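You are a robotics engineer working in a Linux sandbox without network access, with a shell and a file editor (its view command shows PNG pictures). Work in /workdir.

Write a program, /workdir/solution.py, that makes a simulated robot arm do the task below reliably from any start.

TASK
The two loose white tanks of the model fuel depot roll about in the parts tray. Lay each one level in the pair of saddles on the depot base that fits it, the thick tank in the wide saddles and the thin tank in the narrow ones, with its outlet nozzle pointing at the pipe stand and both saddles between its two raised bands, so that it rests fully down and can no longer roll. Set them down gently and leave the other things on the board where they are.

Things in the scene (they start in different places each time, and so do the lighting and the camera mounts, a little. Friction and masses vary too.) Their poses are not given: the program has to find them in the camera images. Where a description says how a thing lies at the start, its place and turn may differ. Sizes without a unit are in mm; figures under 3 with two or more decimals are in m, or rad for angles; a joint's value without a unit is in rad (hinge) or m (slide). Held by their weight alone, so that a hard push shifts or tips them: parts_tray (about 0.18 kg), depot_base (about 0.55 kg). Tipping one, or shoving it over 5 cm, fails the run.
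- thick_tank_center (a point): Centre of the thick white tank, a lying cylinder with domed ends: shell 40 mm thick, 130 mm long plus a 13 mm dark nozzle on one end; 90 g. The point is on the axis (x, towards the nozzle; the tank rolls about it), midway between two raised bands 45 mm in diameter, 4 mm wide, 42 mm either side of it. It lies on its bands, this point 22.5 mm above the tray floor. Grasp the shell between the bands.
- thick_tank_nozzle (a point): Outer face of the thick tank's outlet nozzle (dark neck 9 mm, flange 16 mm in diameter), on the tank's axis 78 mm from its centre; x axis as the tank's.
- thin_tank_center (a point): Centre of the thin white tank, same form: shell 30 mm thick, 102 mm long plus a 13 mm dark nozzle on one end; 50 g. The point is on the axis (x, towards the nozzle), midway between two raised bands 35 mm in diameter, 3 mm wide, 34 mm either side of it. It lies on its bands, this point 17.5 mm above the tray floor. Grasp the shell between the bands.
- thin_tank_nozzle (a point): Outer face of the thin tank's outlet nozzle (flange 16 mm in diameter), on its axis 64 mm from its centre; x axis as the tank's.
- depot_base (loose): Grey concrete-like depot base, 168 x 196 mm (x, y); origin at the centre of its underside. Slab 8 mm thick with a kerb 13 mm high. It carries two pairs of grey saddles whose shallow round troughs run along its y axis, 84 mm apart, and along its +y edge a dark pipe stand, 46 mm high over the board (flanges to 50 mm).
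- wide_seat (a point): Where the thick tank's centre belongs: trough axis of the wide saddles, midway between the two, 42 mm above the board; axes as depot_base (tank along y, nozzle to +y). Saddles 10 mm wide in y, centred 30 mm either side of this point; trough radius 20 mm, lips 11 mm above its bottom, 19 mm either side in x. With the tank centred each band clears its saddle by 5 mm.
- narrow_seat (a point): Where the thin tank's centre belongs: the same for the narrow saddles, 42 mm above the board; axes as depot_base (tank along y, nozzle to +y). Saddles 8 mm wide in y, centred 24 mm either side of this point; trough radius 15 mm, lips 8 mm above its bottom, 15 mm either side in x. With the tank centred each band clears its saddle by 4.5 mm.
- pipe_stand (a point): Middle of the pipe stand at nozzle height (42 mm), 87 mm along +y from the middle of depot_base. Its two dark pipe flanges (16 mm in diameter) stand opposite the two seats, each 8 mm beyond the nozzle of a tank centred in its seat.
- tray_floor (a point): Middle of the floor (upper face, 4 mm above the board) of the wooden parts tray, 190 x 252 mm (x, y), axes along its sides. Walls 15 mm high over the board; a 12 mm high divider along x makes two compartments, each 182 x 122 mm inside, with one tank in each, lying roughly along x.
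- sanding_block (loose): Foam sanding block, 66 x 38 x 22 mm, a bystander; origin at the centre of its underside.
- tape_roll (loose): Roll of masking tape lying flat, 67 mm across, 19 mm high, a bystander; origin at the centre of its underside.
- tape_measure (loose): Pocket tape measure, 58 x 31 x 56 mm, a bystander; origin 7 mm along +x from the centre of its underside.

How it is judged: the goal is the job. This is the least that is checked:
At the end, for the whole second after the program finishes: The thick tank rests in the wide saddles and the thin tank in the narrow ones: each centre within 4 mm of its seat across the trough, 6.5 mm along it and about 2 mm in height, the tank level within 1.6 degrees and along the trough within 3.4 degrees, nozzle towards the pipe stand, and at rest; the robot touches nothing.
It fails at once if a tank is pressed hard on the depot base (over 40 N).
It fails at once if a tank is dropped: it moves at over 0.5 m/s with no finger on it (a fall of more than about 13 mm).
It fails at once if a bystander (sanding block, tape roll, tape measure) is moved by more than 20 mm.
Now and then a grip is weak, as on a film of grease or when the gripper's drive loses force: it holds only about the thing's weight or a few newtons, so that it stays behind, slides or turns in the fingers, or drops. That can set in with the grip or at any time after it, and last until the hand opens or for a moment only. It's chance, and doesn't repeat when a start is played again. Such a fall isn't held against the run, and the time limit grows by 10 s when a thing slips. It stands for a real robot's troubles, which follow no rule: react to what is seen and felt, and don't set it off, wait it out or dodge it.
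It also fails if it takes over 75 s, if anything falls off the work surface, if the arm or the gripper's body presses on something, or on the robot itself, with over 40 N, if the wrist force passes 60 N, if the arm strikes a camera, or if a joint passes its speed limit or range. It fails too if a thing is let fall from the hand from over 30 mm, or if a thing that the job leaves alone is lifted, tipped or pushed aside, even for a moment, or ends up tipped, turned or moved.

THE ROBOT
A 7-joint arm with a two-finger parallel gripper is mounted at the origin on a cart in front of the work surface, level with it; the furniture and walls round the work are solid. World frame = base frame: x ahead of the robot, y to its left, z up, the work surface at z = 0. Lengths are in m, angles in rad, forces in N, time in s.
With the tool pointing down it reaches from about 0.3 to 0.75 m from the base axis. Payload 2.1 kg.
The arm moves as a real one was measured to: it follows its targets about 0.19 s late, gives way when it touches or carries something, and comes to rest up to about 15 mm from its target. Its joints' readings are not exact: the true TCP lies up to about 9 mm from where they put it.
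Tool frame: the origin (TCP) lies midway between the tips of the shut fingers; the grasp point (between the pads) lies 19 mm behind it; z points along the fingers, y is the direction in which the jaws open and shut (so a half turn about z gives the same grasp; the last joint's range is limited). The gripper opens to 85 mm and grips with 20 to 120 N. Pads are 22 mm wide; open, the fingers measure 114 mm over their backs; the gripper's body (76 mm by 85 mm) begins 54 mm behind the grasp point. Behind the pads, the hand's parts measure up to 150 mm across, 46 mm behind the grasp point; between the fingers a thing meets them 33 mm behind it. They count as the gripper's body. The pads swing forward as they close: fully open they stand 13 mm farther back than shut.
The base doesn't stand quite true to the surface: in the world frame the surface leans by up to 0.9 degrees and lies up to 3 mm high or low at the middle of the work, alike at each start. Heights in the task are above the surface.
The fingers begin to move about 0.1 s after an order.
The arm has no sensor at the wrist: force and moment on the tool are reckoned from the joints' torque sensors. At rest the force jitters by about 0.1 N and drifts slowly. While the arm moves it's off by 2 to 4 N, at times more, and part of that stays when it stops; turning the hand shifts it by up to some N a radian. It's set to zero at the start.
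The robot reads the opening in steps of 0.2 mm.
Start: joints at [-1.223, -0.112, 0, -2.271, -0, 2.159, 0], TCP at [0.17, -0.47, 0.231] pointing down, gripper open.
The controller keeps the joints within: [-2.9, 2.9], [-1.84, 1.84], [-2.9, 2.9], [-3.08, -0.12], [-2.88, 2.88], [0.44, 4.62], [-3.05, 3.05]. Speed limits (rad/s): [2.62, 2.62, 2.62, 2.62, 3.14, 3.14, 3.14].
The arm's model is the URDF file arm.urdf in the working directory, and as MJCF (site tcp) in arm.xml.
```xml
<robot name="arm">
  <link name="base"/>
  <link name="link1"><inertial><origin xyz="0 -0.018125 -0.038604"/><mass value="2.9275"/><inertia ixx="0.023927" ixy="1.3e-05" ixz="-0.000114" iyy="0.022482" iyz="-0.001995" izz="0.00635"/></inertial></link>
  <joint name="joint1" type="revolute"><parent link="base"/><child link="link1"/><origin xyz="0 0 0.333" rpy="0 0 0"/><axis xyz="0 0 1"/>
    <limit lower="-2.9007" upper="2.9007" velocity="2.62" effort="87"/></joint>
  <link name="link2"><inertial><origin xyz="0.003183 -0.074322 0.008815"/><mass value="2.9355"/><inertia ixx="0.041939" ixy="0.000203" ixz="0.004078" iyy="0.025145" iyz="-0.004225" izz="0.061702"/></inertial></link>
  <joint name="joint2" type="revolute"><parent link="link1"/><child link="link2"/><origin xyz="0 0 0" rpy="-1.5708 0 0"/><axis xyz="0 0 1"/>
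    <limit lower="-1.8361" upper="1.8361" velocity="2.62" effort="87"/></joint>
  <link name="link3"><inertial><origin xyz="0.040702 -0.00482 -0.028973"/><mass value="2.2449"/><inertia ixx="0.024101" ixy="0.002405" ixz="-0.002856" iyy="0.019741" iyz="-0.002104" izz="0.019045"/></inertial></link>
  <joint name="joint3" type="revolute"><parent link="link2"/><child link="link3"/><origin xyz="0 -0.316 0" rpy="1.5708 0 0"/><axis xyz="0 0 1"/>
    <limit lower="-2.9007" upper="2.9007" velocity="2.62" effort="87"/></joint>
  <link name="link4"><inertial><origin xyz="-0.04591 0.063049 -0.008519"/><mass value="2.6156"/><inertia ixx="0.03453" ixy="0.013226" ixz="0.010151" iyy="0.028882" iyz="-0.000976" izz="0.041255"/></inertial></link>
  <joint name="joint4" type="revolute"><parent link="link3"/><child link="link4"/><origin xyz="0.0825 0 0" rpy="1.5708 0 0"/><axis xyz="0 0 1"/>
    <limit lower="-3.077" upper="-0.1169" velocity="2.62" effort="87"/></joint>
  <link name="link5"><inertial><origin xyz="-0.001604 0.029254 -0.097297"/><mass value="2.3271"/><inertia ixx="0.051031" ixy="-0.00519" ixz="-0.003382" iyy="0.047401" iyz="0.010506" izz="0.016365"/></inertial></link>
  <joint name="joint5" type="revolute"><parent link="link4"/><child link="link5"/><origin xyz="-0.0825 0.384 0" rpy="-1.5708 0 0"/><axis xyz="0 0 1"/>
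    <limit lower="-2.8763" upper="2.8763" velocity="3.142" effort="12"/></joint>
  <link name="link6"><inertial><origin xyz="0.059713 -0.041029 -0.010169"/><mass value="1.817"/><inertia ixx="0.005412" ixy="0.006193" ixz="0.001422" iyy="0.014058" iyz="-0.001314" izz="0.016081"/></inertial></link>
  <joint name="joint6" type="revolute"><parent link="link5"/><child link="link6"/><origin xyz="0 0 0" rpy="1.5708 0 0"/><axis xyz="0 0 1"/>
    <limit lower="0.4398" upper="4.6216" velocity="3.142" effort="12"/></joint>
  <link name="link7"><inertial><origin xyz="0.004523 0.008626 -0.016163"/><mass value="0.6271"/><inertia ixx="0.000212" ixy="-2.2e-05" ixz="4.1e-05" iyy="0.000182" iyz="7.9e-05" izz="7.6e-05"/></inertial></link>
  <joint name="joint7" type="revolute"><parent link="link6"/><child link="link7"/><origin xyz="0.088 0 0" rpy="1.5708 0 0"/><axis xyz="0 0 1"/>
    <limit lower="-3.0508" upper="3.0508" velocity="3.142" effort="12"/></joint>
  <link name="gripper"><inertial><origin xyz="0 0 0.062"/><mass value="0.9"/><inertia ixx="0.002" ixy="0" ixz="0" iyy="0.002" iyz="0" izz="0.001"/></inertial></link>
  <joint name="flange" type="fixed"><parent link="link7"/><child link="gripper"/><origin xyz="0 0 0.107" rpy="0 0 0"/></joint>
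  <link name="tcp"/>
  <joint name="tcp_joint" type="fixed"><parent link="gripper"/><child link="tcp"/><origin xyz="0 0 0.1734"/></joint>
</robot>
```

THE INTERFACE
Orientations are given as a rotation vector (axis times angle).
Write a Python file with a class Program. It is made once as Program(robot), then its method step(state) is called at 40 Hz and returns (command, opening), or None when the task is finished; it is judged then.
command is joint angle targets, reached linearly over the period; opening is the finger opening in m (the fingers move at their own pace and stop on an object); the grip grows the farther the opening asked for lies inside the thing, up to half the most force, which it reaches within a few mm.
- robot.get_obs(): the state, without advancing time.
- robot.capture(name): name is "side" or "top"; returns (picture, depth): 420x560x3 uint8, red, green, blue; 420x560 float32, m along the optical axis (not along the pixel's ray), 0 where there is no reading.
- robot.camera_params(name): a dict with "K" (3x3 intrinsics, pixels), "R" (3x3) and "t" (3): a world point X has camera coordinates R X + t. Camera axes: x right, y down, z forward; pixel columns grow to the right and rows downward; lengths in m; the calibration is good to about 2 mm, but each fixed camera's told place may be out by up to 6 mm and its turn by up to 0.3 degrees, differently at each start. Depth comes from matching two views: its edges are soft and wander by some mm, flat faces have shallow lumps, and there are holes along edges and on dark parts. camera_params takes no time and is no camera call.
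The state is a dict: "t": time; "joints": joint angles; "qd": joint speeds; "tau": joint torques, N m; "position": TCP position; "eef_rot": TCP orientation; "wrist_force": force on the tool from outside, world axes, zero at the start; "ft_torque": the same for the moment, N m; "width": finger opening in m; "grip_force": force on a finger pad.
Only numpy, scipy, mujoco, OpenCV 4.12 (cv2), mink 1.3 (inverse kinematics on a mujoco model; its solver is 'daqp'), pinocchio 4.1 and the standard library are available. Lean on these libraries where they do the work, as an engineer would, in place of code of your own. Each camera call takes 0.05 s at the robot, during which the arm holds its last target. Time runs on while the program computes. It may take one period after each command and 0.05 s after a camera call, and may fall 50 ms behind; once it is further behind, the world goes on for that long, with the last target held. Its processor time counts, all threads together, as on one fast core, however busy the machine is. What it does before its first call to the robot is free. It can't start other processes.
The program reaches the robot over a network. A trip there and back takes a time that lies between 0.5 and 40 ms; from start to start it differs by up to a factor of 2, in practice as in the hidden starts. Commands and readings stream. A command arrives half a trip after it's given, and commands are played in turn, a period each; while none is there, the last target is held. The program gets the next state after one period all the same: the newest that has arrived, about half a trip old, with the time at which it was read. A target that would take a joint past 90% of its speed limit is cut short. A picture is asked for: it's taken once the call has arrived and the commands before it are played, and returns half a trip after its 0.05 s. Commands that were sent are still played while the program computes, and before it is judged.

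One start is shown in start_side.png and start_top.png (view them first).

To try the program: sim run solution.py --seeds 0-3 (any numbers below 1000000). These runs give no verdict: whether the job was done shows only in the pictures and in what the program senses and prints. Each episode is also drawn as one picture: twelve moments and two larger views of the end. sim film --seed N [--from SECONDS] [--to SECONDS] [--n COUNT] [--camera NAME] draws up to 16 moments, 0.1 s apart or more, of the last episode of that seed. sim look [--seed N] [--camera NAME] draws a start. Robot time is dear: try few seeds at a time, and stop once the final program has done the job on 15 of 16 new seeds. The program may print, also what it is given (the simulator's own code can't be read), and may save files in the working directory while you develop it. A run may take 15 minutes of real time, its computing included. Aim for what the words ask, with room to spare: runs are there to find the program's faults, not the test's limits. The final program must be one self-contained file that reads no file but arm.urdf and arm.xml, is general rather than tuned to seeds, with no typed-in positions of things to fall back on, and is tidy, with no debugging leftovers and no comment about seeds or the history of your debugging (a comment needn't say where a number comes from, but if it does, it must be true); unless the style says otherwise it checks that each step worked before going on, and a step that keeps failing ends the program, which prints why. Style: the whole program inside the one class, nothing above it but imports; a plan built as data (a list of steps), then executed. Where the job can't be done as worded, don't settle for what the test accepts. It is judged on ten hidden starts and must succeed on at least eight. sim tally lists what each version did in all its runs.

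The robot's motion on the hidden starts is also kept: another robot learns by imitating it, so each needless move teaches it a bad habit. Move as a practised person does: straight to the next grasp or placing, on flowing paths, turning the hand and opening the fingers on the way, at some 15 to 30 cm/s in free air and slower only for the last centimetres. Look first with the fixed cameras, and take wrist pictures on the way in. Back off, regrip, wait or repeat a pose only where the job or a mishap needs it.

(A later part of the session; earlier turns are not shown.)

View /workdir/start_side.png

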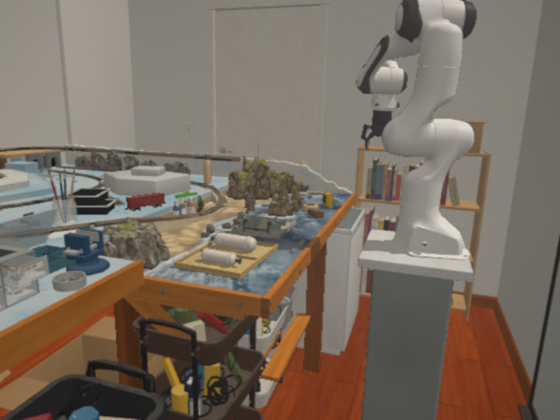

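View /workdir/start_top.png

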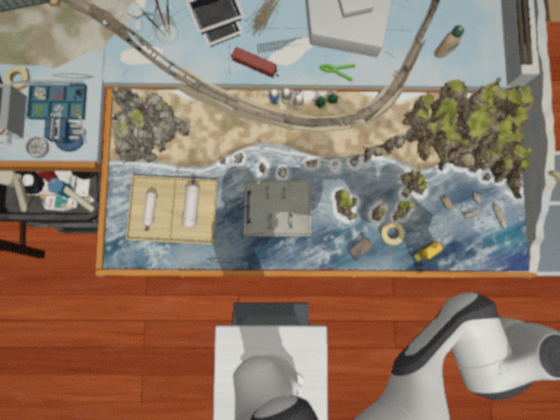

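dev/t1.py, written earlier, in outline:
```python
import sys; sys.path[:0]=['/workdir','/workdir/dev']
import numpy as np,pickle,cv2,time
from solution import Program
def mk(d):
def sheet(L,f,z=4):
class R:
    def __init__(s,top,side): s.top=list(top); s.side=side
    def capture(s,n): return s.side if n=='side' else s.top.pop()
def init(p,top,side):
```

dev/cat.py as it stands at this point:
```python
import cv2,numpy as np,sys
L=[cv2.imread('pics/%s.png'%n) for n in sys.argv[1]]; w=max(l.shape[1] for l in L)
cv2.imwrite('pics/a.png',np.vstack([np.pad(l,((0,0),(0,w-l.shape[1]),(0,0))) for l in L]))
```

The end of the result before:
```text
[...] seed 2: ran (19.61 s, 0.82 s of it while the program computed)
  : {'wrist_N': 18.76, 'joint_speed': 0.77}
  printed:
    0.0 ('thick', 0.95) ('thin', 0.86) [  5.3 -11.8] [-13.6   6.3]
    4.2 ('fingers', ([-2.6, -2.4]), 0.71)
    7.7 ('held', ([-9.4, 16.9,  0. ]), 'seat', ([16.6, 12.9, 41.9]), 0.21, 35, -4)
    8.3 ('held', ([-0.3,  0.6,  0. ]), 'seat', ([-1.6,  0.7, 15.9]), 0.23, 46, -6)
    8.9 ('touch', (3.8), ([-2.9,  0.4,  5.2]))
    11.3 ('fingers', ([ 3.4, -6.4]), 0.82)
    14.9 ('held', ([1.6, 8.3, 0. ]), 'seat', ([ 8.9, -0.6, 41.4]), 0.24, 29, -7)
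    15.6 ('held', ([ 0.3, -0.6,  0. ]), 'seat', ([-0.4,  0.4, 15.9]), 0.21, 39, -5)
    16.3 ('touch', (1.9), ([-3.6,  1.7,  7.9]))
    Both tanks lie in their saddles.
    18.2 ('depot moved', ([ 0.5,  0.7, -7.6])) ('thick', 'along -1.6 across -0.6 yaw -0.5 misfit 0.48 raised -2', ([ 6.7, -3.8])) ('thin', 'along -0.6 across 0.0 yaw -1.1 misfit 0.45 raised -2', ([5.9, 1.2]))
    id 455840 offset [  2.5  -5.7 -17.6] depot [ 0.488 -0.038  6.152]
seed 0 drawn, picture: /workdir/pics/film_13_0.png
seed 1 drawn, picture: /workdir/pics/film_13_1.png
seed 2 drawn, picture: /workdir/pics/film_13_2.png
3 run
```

```bash
cd /workdir; cat > dev/show.py <<'E'
from t1 import *
L=[];S=[]
for i in sys.argv[1:]:
    D=pickle.load(open(f'data/r{i}.pkl','rb')); L+=D['im'][6:]; S+=D['side']
sheet(L,'pics/b.png',3); sidesheet(S,'pics/c.png')
E
cat > dev/log.py <<'E'
import pickle,sys,numpy as np
np.set_printoptions(precision=1,suppress=True,linewidth=220)
D=pickle.load(open(f'data/r{sys.argv[1]}.pkl','rb')); a,b,k=map(float,sys.argv[2:5])
for l in [l for l in D['log'] if a<l['t']<b][::int(k)]:
    print('%.2f'%l['t'],l['position']*1000,(l['position']-l['ref'][:3])*1000,'F',l['wrist_force'],'q4 %.2f'%l['joints'][3],'qd %.1f'%abs(l['qd']).max(),abs(l['qd']).argmax(),'w %.1f'%(l['width']*1000),round(l['grip_force']),'Y'*int(l['y']))
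if len(sys.argv)>5: print([(p[0],round(p[2]['t'],3),round(p[3]['t'],3)) for p in D['pics']])
E
python dev/show.py 471483 438331 455840; python dev/cat.py bc; python dev/log.py 455840 0 19 5 1
```

View /workdir/pics/a.png

View /workdir/pics/film_13_2.png

```text
0.84 [ 170.4 -469.9  229.5] [-0.  0. -0.] F [ 0.1  0.  -0. ] q4 -2.27 qd 0.0 1 w 85.4 0 
0.97 [ 170.7 -469.3  229.3] [-0.3 -0.8  0.1] F [-0.9 -1.7  0.7] q4 -2.27 qd 0.1 3 w 85.0 0 
1.09 [ 176.2 -456.5  226.6] [ 0.8  1.2 -0.7] F [-1.2 -2.7  1.4] q4 -2.30 qd 0.4 3 w 85.0 0 
1.22 [ 188.8 -427.4  221.4] [ 3.5  5.9 -1.6] F [-0.6 -1.4  0.9] q4 -2.36 qd 0.6 3 w 85.0 0 
1.34 [ 203.2 -391.3  216. ] [ 4.7  9.7 -1.2] F [ 0.3 -0.2 -0.3] q4 -2.43 qd 0.5 3 w 85.0 0 
1.47 [ 215.5 -359.   211.4] [3.5 8.9 0. ] F [ 0.9 -1.1 -0.6] q4 -2.49 qd 0.5 0 w 85.0 0 
1.59 [ 227.3 -328.2  205.8] [1.8 6.5 0.3] F [-0.2 -1.3  0.3] q4 -2.54 qd 0.6 0 w 85.0 0 
1.72 [ 241.2 -295.2  199.3] [ 2.3  6.4 -0.3] F [-0.8 -0.9 -0.8] q4 -2.58 qd 0.7 0 w 85.0 0 
1.84 [ 255.6 -261.3  193. ] [ 3.2  7.2 -0.8] F [ 0.3 -1.  -1.5] q4 -2.62 qd 0.7 0 w 85.0 0 
1.97 [ 269.1 -228.1  187.3] [ 3.2  7.3 -0.6] F [0.4 0.1 0. ] q4 -2.65 qd 0.7 0 w 85.0 0 
2.09 [ 282.2 -195.5  181.7] [ 2.8  6.7 -0.3] F [-0.3 -1.1 -0.6] q4 -2.67 qd 0.7 0 w 85.0 0 
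2.22 [ 295.8 -163.   175.5] [ 2.9  6.1 -0.6] F [-0.5 -0.4  0.4] q4 -2.68 qd 0.8 0 w 85.0 0 
2.34 [ 308.7 -129.5  168.4] [ 2.4  6.5 -1.8] F [-0.6 -0.2  0.2] q4 -2.68 qd 0.8 0 w 85.0 0 
2.47 [322.2 -96.2 162.4] [ 2.3  6.6 -1.9] F [ 0.1 -0.5 -1.3] q4 -2.66 qd 0.8 0 w 85.0 0 
2.59 [336.7 -63.6 157.2] [ 3.3  6.2 -1.3] F [-0.   0.  -0.5] q4 -2.64 qd 0.7 0 w 85.0 0 
2.72 [350.  -30.6 151.5] [ 3.2  6.  -1. ] F [ 0.6 -0.9  1. ] q4 -2.61 qd 0.7 0 w 85.0 0 
2.84 [363.2   2.5 145.5] [ 2.9  5.9 -1.1] F [-0.1 -0.4 -0.9] q4 -2.56 qd 0.7 0 w 85.0 0 
2.97 [377.   35.6 139.3] [ 3.2  5.9 -1.5] F [ 0.1 -0.2 -1.2] q4 -2.51 qd 0.6 0 w 85.0 0 
3.09 [390.4  68.8 133.3] [ 3.   6.  -1.6] F [ 0.2 -0.7 -0.5] q4 -2.44 qd 0.6 1 w 85.0 0 
3.22 [403.8 101.8 127.6] [ 3.   5.9 -1.4] F [ 0.4 -0.9 -0.2] q4 -2.36 qd 0.7 3 w 85.0 0 
3.34 [417.3 134.9 121.9] [ 3.   5.8 -1.2] F [ 1.2 -0.3  0.4] q4 -2.27 qd 0.7 3 w 85.0 0 
3.47 [430.6 168.  116.1] [ 2.8  5.8 -1.2] F [ 0.3 -0.2  0.1] q4 -2.18 qd 0.8 3 w 85.0 0 
3.59 [444. 201. 110.] [ 2.7  5.7 -1.2] F [ 1.  -0.5  1.1] q4 -2.07 qd 0.9 3 w 85.0 0 
3.72 [457.5 233.9 102.1] [ 2.7  5.5 -1.3] F [-0.4 -0.3  0. ] q4 -1.94 qd 1.0 3 w 85.0 0 
3.84 [470.3 265.4  89.8] [ 2.7  5.5 -2.2] F [-0.1  2.3  1. ] q4 -1.81 qd 1.0 3 w 85.0 0 
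3.97 [478.3 286.3  75. ] [ 1.8  4.8 -4. ] F [ 0.7  2.4 -0.2] q4 -1.72 qd 0.5 1 w 85.0 0 
4.09 [480.2 291.   64.2] [ 0.5  1.3 -4. ] F [ 0.9  0.9 -0.5] q4 -1.70 qd 0.1 1 w 85.0 0 
4.27 [480.9 288.7  59. ] [ 0.9 -1.6  0.1] F [0.7 0.2 1. ] q4 -1.70 qd 0.1 5 w 85.0 0 
4.39 [480.7 289.5  53.7] [ 1.1 -0.9  2.4] F [1.8 0.4 2.4] q4 -1.71 qd 0.2 5 w 85.0 0 
4.52 [477.2 291.5  39.8] [ 0.   0.4 -0.4] F [1.  1.6 1.7] q4 -1.72 qd 0.3 5 w 85.0 0 
4.64 [471.9 292.8  23.6] [-1.9  0.7 -4.7] F [0.7 1.3 0.7] q4 -1.73 qd 0.2 5 w 85.0 0 
4.77 [470.6 292.7  12.5] [-1.4  0.1 -5. ] F [ 1.   1.  -0.3] q4 -1.73 qd 0.1 5 w 85.0 0 
4.89 [472.  292.2   9.1] [ 0.  -0.4 -2. ] F [ 1.4  0.8 -0.1] q4 -1.73 qd 0.0 3 w 85.0 0 
5.02 [473.1 292.6   9.8] [ 1.1 -0.   0.3] F [0.8 1.2 0.2] q4 -1.73 qd 0.0 1 w 85.0 0 
5.14 [473.1 292.6   9.9] [1.1 0.  0.4] F [1.2 1.  0.3] q4 -1.73 qd 0.0 1 w 76.2 0 
5.27 [473.1 292.6   9.9] [1.1 0.  0.4] F [1.2 0.7 0.4] q4 -1.73 qd 0.0 4 w 58.5 0 
5.39 [473.1 292.6   9.9] [ 1.1 -0.   0.4] F [1.5 1.3 2.3] q4 -1.73 qd 0.0 4 w 39.6 10 
5.52 [473.3 292.7  10.1] [1.3 0.1 0.6] F [1.2 1.3 0.8] q4 -1.73 qd 0.0 6 w 38.5 60 
5.64 [473.2 292.7  10.2] [1.2 0.1 0.5] F [ 1.4  1.4 -0.4] q4 -1.73 qd 0.0 5 w 38.5 60 
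5.77 [471.6 292.4  14.6] [-0.4 -0.2 -1.4] F [ 1.1  0.5 -2.6] q4 -1.73 qd 0.2 5 w 38.5 60 
5.89 [470.6 293.2  34. ] [-1.3  0.5 -0.8] F [ 0.2  1.  -2.9] q4 -1.73 qd 0.4 1 w 38.5 60 
6.02 [471.3 293.3  66. ] [-0.7  0.8  4.3] F [ 0.   1.8 -1.6] q4 -1.73 qd 0.5 1 w 38.5 60 
6.14 [471.5 287.8  93.3] [ 0.  -0.4  8.1] F [0.5 2.5 0.2] q4 -1.73 qd 0.3 1 w 38.5 60 
6.27 [469.3 267.5 101.4] [-0.3 -3.4  4.6] F [ 1.2  1.7 -0.3] q4 -1.76 qd 0.9 6 w 38.5 60 
6.39 [464.4 232.7  95.2] [-2.  -7.6 -3.3] F [ 0.1  1.9 -2.8] q4 -1.82 qd 1.2 6 w 38.5 60 
6.52 [460.7 195.8  91.4] [-2.  -9.2 -7.1] F [-1.4  0.6 -2.9] q4 -1.90 qd 1.1 6 w 38.5 60 
6.64 [458.3 162.2  95. ] [-0.8 -7.5 -3.5] F [-0.9  2.6 -1.7] q4 -1.97 qd 1.0 6 w 38.5 60 
6.77 [455.  128.6  99.5] [-0.3 -5.8  1. ] F [ 1.   2.3 -1.7] q4 -2.06 qd 1.0 6 w 38.5 60 
6.89 [450.2  93.   99.8] [-1.4 -6.1  1.3] F [-0.3  2.5 -0.8] q4 -2.16 qd 1.0 6 w 38.5 60 
7.02 [445.5  56.5  97.4] [-2.3 -7.3 -1. ] F [-1.3  1.2 -1. ] q4 -2.25 qd 1.0 6 w 38.5 60 
7.14 [442.1  20.8  94.5] [-2.1 -7.7 -2.3] F [-0.9  2.7 -1. ] q4 -2.35 qd 1.0 6 w 38.5 60 
7.27 [439.1 -12.7  89.2] [-1.4 -7.2 -2. ] F [-3.1  1.1 -0.5] q4 -2.44 qd 0.8 4 w 38.5 60 
7.39 [436.2 -35.7  80.4] [-1.8 -6.  -1.9] F [-2.4  0.9 -1.7] q4 -2.49 qd 0.5 4 w 38.5 60 
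7.52 [435.4 -41.4  70.3] [-1.6 -1.8 -2.5] F [-1.7  0.6 -1.6] q4 -2.51 qd 0.2 1 w 38.5 60 
7.76 [436.7 -38.2  60.3] [-0.3  2.6 -1.6] F [-2.3  1.1 -2. ] q4 -2.50 qd 0.0 1 w 38.5 60 
7.88 [438.5 -40.6  59.1] [-0.5  3.7  1.3] F [-3.   2.5 -1.2] q4 -2.49 qd 0.2 4 w 38.5 60 
8.01 [443.1 -51.8  52.6] [ 0.2 -0.4  0.7] F [-1.4  0.8 -0.9] q4 -2.48 qd 0.3 1 w 38.5 60 
8.13 [445.6 -60.3  43.6] [-0.2 -3.8 -2.3] F [-1.6  0.3 -1. ] q4 -2.47 qd 0.2 1 w 38.5 60 
8.31 [445.5 -57.1  37.8] [-0.7  0.3 -3. ] F [-2.3  1.1 -2.2] q4 -2.47 qd 0.1 0 w 38.5 60 
8.43 [446.  -54.8  38. ] [-0.3  2.8 -1.4] F [-2.   0.9 -1.4] q4 -2.47 qd 0.0 4 w 38.5 60 
8.56 [446.1 -57.1  36.7] [-0.4  0.8  0.1] F [-1.9  1.  -1.3] q4 -2.47 qd 0.1 4 w 38.5 60 
8.68 [445.7 -58.8  33.3] [-0.8 -1.  -0.2] F [-1.8  0.7 -1.1] q4 -2.47 qd 0.1 1 w 38.5 60 
8.81 [445.8 -58.4  29.4] [-0.7 -0.5 -0.9] F [-1.4 -0.  -1.4] q4 -2.46 qd 0.1 1 w 38.5 60 
8.93 [445.5 -58.3  26.4] [-0.2 -0.  -0.4] F [-5.1  1.4  3.6] q4 -2.46 qd 0.0 4 w 38.5 61 
9.06 [444.8 -58.4  26. ] [-1.  -0.2 -0.8] F [-1.   0.6 -0.4] q4 -2.46 qd 0.0 4 w 44.5 0 
9.18 [445.3 -58.4  26.6] [-0.5 -0.2 -0.2] F [-1.3  0.6 -0.6] q4 -2.46 qd 0.0 1 w 57.8 0 
9.31 [446.2 -58.4  28.5] [ 0.4 -0.2  0.6] F [-1.4  0.5 -1.9] q4 -2.46 qd 0.1 4 w 58.0 0 
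9.43 [446.6 -58.5  38.2] [ 0.8 -0.3  1.9] F [-1.5  0.5 -2. ] q4 -2.47 qd 0.3 1 w 58.0 0 
9.56 [446.5 -58.2  58.6] [0.7 0.1 4.6] F [-2.4 -0.1 -0.9] q4 -2.47 qd 0.5 1 w 58.0 0 
9.68 [446.5 -57.2  82. ] [0.6 0.6 7.5] F [-2.   0.9  0.1] q4 -2.48 qd 0.4 1 w 58.0 0 
9.81 [447.  -50.4  95.9] [-0.   1.7  6.7] F [-2.9  0.7  0.4] q4 -2.47 qd 0.8 4 w 58.0 0 
9.93 [450.1 -33.4  96.6] [-0.1  3.8  2.3] F [-2.2  0.2 -0.8] q4 -2.44 qd 1.2 4 w 61.1 0 
10.06 [456.2 -10.9  93. ] [ 1.5  4.6 -1.5] F [-0.8  0.8 -0.6] q4 -2.42 qd 1.1 4 w 61.1 0 
10.18 [461.9  11.1  93.6] [ 2.4  4.  -0.9] F [-0.8 -0.2 -0.9] q4 -2.43 qd 0.9 4 w 61.1 0 
10.31 [466.1  33.7  95.8] [1.9 3.9 1.3] F [ 0.1 -0.  -0.6] q4 -2.46 qd 0.9 4 w 61.1 0 
10.43 [469.9  57.   97. ] [0.9 4.5 2.5] F [-0.4 -0.5  0. ] q4 -2.51 qd 0.9 5 w 61.1 0 
10.56 [473.8  80.1  96.4] [0.1 4.9 1.9] F [-1.2 -0.4  0.3] q4 -2.57 qd 1.1 6 w 61.1 0 
10.68 [478.5 103.   94.9] [0.1 5.1 1. ] F [-0.   0.8  0.5] q4 -2.62 qd 1.6 6 w 61.1 0 
10.81 [484.1 125.9  89.8] [0.9 5.3 0.1] F [-0.9  2.1  1.1] q4 -2.67 qd 2.1 6 w 61.1 0 
10.93 [495.8 123.   76.7] [  8.5 -17.4  -3.7] F [-4.7  0.5 -1.8] q4 -2.67 qd 2.2 4 w 61.1 0 
11.06 [531.6 109.9  73.6] [ 41.9 -41.8   5.6] F [ 2.7 -2.6 -0.1] q4 -2.55 qd 2.3 4 w 61.1 0 
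11.18 [543.5 129.7  75.2] [ 53.2 -24.9  18.2] F [2.3 0.6 1.2] q4 -2.48 qd 2.3 4 w 61.1 0 
11.36 [516.9 161.7  61.2] [26.7  6.9 14.7] F [-0.8  2.1  0.7] q4 -2.47 qd 2.3 4 w 61.1 0 
11.48 [498.7 163.4  42.1] [7.8 7.9 5.6] F [-2.   1.   1.1] q4 -2.45 qd 2.2 4 w 61.1 0 
11.61 [495.1 156.8  20.1] [ 2.  -0.9 -1.7] F [-1.9  1.  -0.4] q4 -2.40 qd 2.1 6 w 61.1 0 
11.73 [497.  155.8   2.7] [0. 0. 0.] F [-12.5  -9.3  35.7] q4 -2.34 qd 2.0 6 w 61.1 21 
11.86 [498.5 162.1   1.8] [ 1.6  6.3 -1. ] F [2.5 0.1 1. ] q4 -2.32 qd 0.9 6 w 61.1 1 
11.98 [495.7 163.5   3.8] [-1.3  7.7 -0.5] F [-0.6  2.   1. ] q4 -2.32 qd 0.6 6 w 61.1 0 
12.11 [500.1 152.8   6.9] [ 3.1 -3.   2.2] F [ 0.5  0.4 -0.1] q4 -2.30 qd 0.3 4 w 58.7 0 
12.23 [500.1 148.2   6.7] [ 3.1 -7.6  1.9] F [ 0.5  0.3 -0.1] q4 -2.30 qd 0.1 4 w 40.3 0 
12.36 [498.7 153.4   6.1] [ 1.7 -2.4  1.4] F [ 1.  -0.3  3.2] q4 -2.31 qd 0.1 0 w 28.3 59 
12.48 [498.2 157.3   6.2] [1.2 1.6 1.4] F [ 0.5 -0.5  3.3] q4 -2.31 qd 0.0 2 w 28.3 59 
12.61 [498.  156.6   7. ] [1.  0.8 0.7] F [ 0.3  0.3 -1.9] q4 -2.31 qd 0.4 6 w 28.3 59 
12.73 [495.7 154.9  16.5] [-1.3 -0.9 -1.4] F [ 0.5  0.7 -2.6] q4 -2.35 qd 1.8 4 w 28.3 59 
12.86 [490.2 152.3  40.7] [-6.8 -3.5 -1.6] F [ 0.7 -0.5 -0.7] q4 -2.45 qd 2.1 4 w 28.3 59 
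12.98 [475.3 156.4  67.3] [-21.7   0.9  -3.5] F [-1.6 -0.5 -0.4] q4 -2.57 qd 2.1 4 w 28.3 59 
13.11 [476.1 160.4  89.4] [-21.7   9.   -1.7] F [-4.2  3.8 -0.6] q4 -2.63 qd 2.3 4 w 28.3 59 
13.23 [498.8 142.1 103.3] [-0.9  1.1  5.1] F [-0.2  1.6  1.1] q4 -2.60 qd 0.8 6 w 28.3 59 
13.36 [509.4 116.9 100.9] [ 7.  -8.8  2.4] F [ 1.1 -0.3 -0. ] q4 -2.57 qd 1.5 6 w 28.3 59 
13.48 [505.9 103.   94.8] [ 0.5 -6.7 -3.7] F [-1.1  0.4 -0.6] q4 -2.57 qd 1.1 6 w 28.3 59 
13.61 [504.8  93.1  94.3] [-3.4 -0.5 -4.2] F [-1.   1.7 -1. ] q4 -2.55 qd 0.9 6 w 28.3 59 
13.73 [510.   77.4  97.7] [-1.1 -0.2 -0.8] F [-0.2  1.4 -1.2] q4 -2.53 qd 0.7 6 w 28.3 59 
13.86 [515.2  58.1  99.5] [ 1.2 -3.4  1. ] F [ 0.9 -0.1 -0.5] q4 -2.49 qd 0.7 6 w 28.3 59 
13.98 [517.5  40.9  98. ] [ 0.6 -4.7 -0.5] F [ 0.2  1.  -1.3] q4 -2.46 qd 0.7 6 w 28.3 59 
14.11 [519.3  26.5  96.3] [-0.5 -3.  -2.2] F [ 0.1  0.7 -0.9] q4 -2.42 qd 0.6 6 w 28.3 59 
14.23 [522.4  12.   96.5] [-0.3 -1.5 -2. ] F [ 0.5  1.1 -1.2] q4 -2.37 qd 0.6 6 w 28.3 59 
14.36 [526.1  -4.4  97.4] [ 0.5 -1.9 -0.7] F [-0.1  0.5 -0.3] q4 -2.32 qd 0.6 6 w 28.3 59 
14.48 [529.3 -21.6  94.8] [ 0.8 -3.1 -0.3] F [ 0.4 -0.3  0.4] q4 -2.27 qd 0.6 6 w 28.3 59 
14.61 [531.9 -36.   86.6] [ 0.8 -3.4 -1.8] F [0.9 0.  0.5] q4 -2.21 qd 0.5 6 w 28.3 59 
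14.73 [533.2 -43.   75.6] [ 0.7 -2.  -3.7] F [ 1.2 -0.9 -0.7] q4 -2.19 qd 0.2 1 w 28.3 59 
14.86 [532.9 -43.   67.2] [-0.1  0.2 -3.9] F [-0.4 -0.6 -1. ] q4 -2.18 qd 0.1 1 w 28.3 59 
15.03 [533.7 -42.5  63.9] [ 0.7  0.9 -0.3] F [-0.4 -0.3 -0.2] q4 -2.18 qd 0.0 5 w 28.3 59 
15.16 [532.9 -45.9  61.3] [0.6 0.6 1.1] F [-0.7  0.6  0.2] q4 -2.19 qd 0.1 5 w 28.3 59 
15.28 [531.  -52.2  54. ] [-0.5 -1.5 -0.6] F [-0.7 -0.7 -0.2] q4 -2.19 qd 0.1 1 w 28.3 59 
15.41 [530.2 -53.1  45.5] [-1.1 -1.5 -3. ] F [ 0.4 -0.4  0. ] q4 -2.19 qd 0.1 1 w 28.3 59 
15.58 [530.7 -50.8  40.4] [-0.6  0.7 -2.5] F [-0.2  0.2  0.4] q4 -2.19 qd 0.0 0 w 28.3 59 
15.71 [531.1 -50.7  40.7] [-0.2  0.7 -1. ] F [-0.4 -0.   0.7] q4 -2.19 qd 0.0 5 w 28.3 59 
15.83 [531.3 -50.8  39.5] [0.2 0.4 0.4] F [-0.4  0.2  0.9] q4 -2.19 qd 0.1 6 w 28.3 59 
15.96 [531.  -50.4  35.8] [-0.1  0.7 -0.2] F [-0.3  0.5  1.3] q4 -2.19 qd 0.1 1 w 28.3 59 
16.08 [530.2 -50.   31.5] [-0.9  1.1 -1.3] F [-0.7  0.4  1.4] q4 -2.19 qd 0.1 1 w 28.3 59 
16.21 [530.4 -50.3  28.4] [-0.7  0.8 -1.4] F [-0.2  0.2  1.3] q4 -2.18 qd 0.1 1 w 28.3 59 
16.33 [531.1 -50.8  26.8] [ 0.1 -0.1  0. ] F [-3.2  1.   5.1] q4 -2.18 qd 0.0 4 w 28.3 59 
16.46 [531.2 -50.8  26.8] [ 0.1 -0.   0.1] F [-0.6  0.   1.6] q4 -2.18 qd 0.0 5 w 34.2 0 
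16.58 [531.2 -50.9  26.8] [ 0.1 -0.1  0.1] F [-0.2  0.2  1.5] q4 -2.18 qd 0.0 4 w 48.0 0 
16.71 [531.5 -50.9  28.4] [ 0.4 -0.1 -0.2] F [-0.  -0.1 -0.3] q4 -2.18 qd 0.1 1 w 48.0 0 
16.83 [531.6 -51.3  43.4] [ 0.5 -0.5  0.7] F [-0.4 -1.  -2. ] q4 -2.19 qd 0.4 1 w 48.0 0 
16.96 [531.9 -51.1  77.9] [ 0.8 -0.3  5.8] F [ 0.3 -1.  -1. ] q4 -2.19 qd 0.7 1 w 48.0 0 
17.08 [531.7 -51.  118. ] [ 0.9  0.5 11.5] F [0.2 1.1 0.9] q4 -2.19 qd 0.6 1 w 48.0 0 
17.21 [526.9 -59.7 141.2] [-0.3  0.1 10.2] F [-0.2  2.5  1.1] q4 -2.21 qd 0.6 6 w 48.0 0 
17.33 [515.  -86.2 141.4] [-2.8 -4.5  1.8] F [-0.1  2.1  1.1] q4 -2.27 qd 1.0 6 w 48.0 0 
17.46 [ 499.3 -124.5  135.2] [ -4.9 -11.1  -4.8] F [ 0.2 -0.4 -2.3] q4 -2.32 qd 1.3 6 w 48.0 0 
17.58 [ 486.  -158.9  136.8] [ -4.  -12.1  -3.2] F [ 0.  -1.7 -0.5] q4 -2.35 qd 1.4 6 w 48.0 0 
17.71 [ 474.3 -186.8  141.4] [-1.4 -6.8  1.4] F [ 0.2 -0.5  0.3] q4 -2.36 qd 1.4 6 w 48.0 0 
17.83 [ 461.3 -215.1  142.2] [-1.  -3.8  2.2] F [-0.6 -1.6  0.5] q4 -2.36 qd 1.2 6 w 48.0 0 
17.96 [ 450.6 -236.6  139.7] [-2.8 -4.4 -0.3] F [-1.1 -3.1 -0.2] q4 -2.34 qd 0.5 6 w 48.0 0 
18.08 [ 448.2 -241.8  138.1] [-2.  -2.3 -1.9] F [-0.3 -1.7 -0.3] q4 -2.34 qd 0.0 2 w 48.0 0 
[('top', 0.0, 0.05), ('top', 0.05, 0.1), ('side', 0.1, 0.15), ('side', 4.192, 4.242), ('top', 7.592, 7.65), ('top', 8.233, 8.283), ('side', 11.233, 11.283), ('top', 14.883, 14.933), ('top', 15.533, 15.583), ('top', 18.158, 18.208)]
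```

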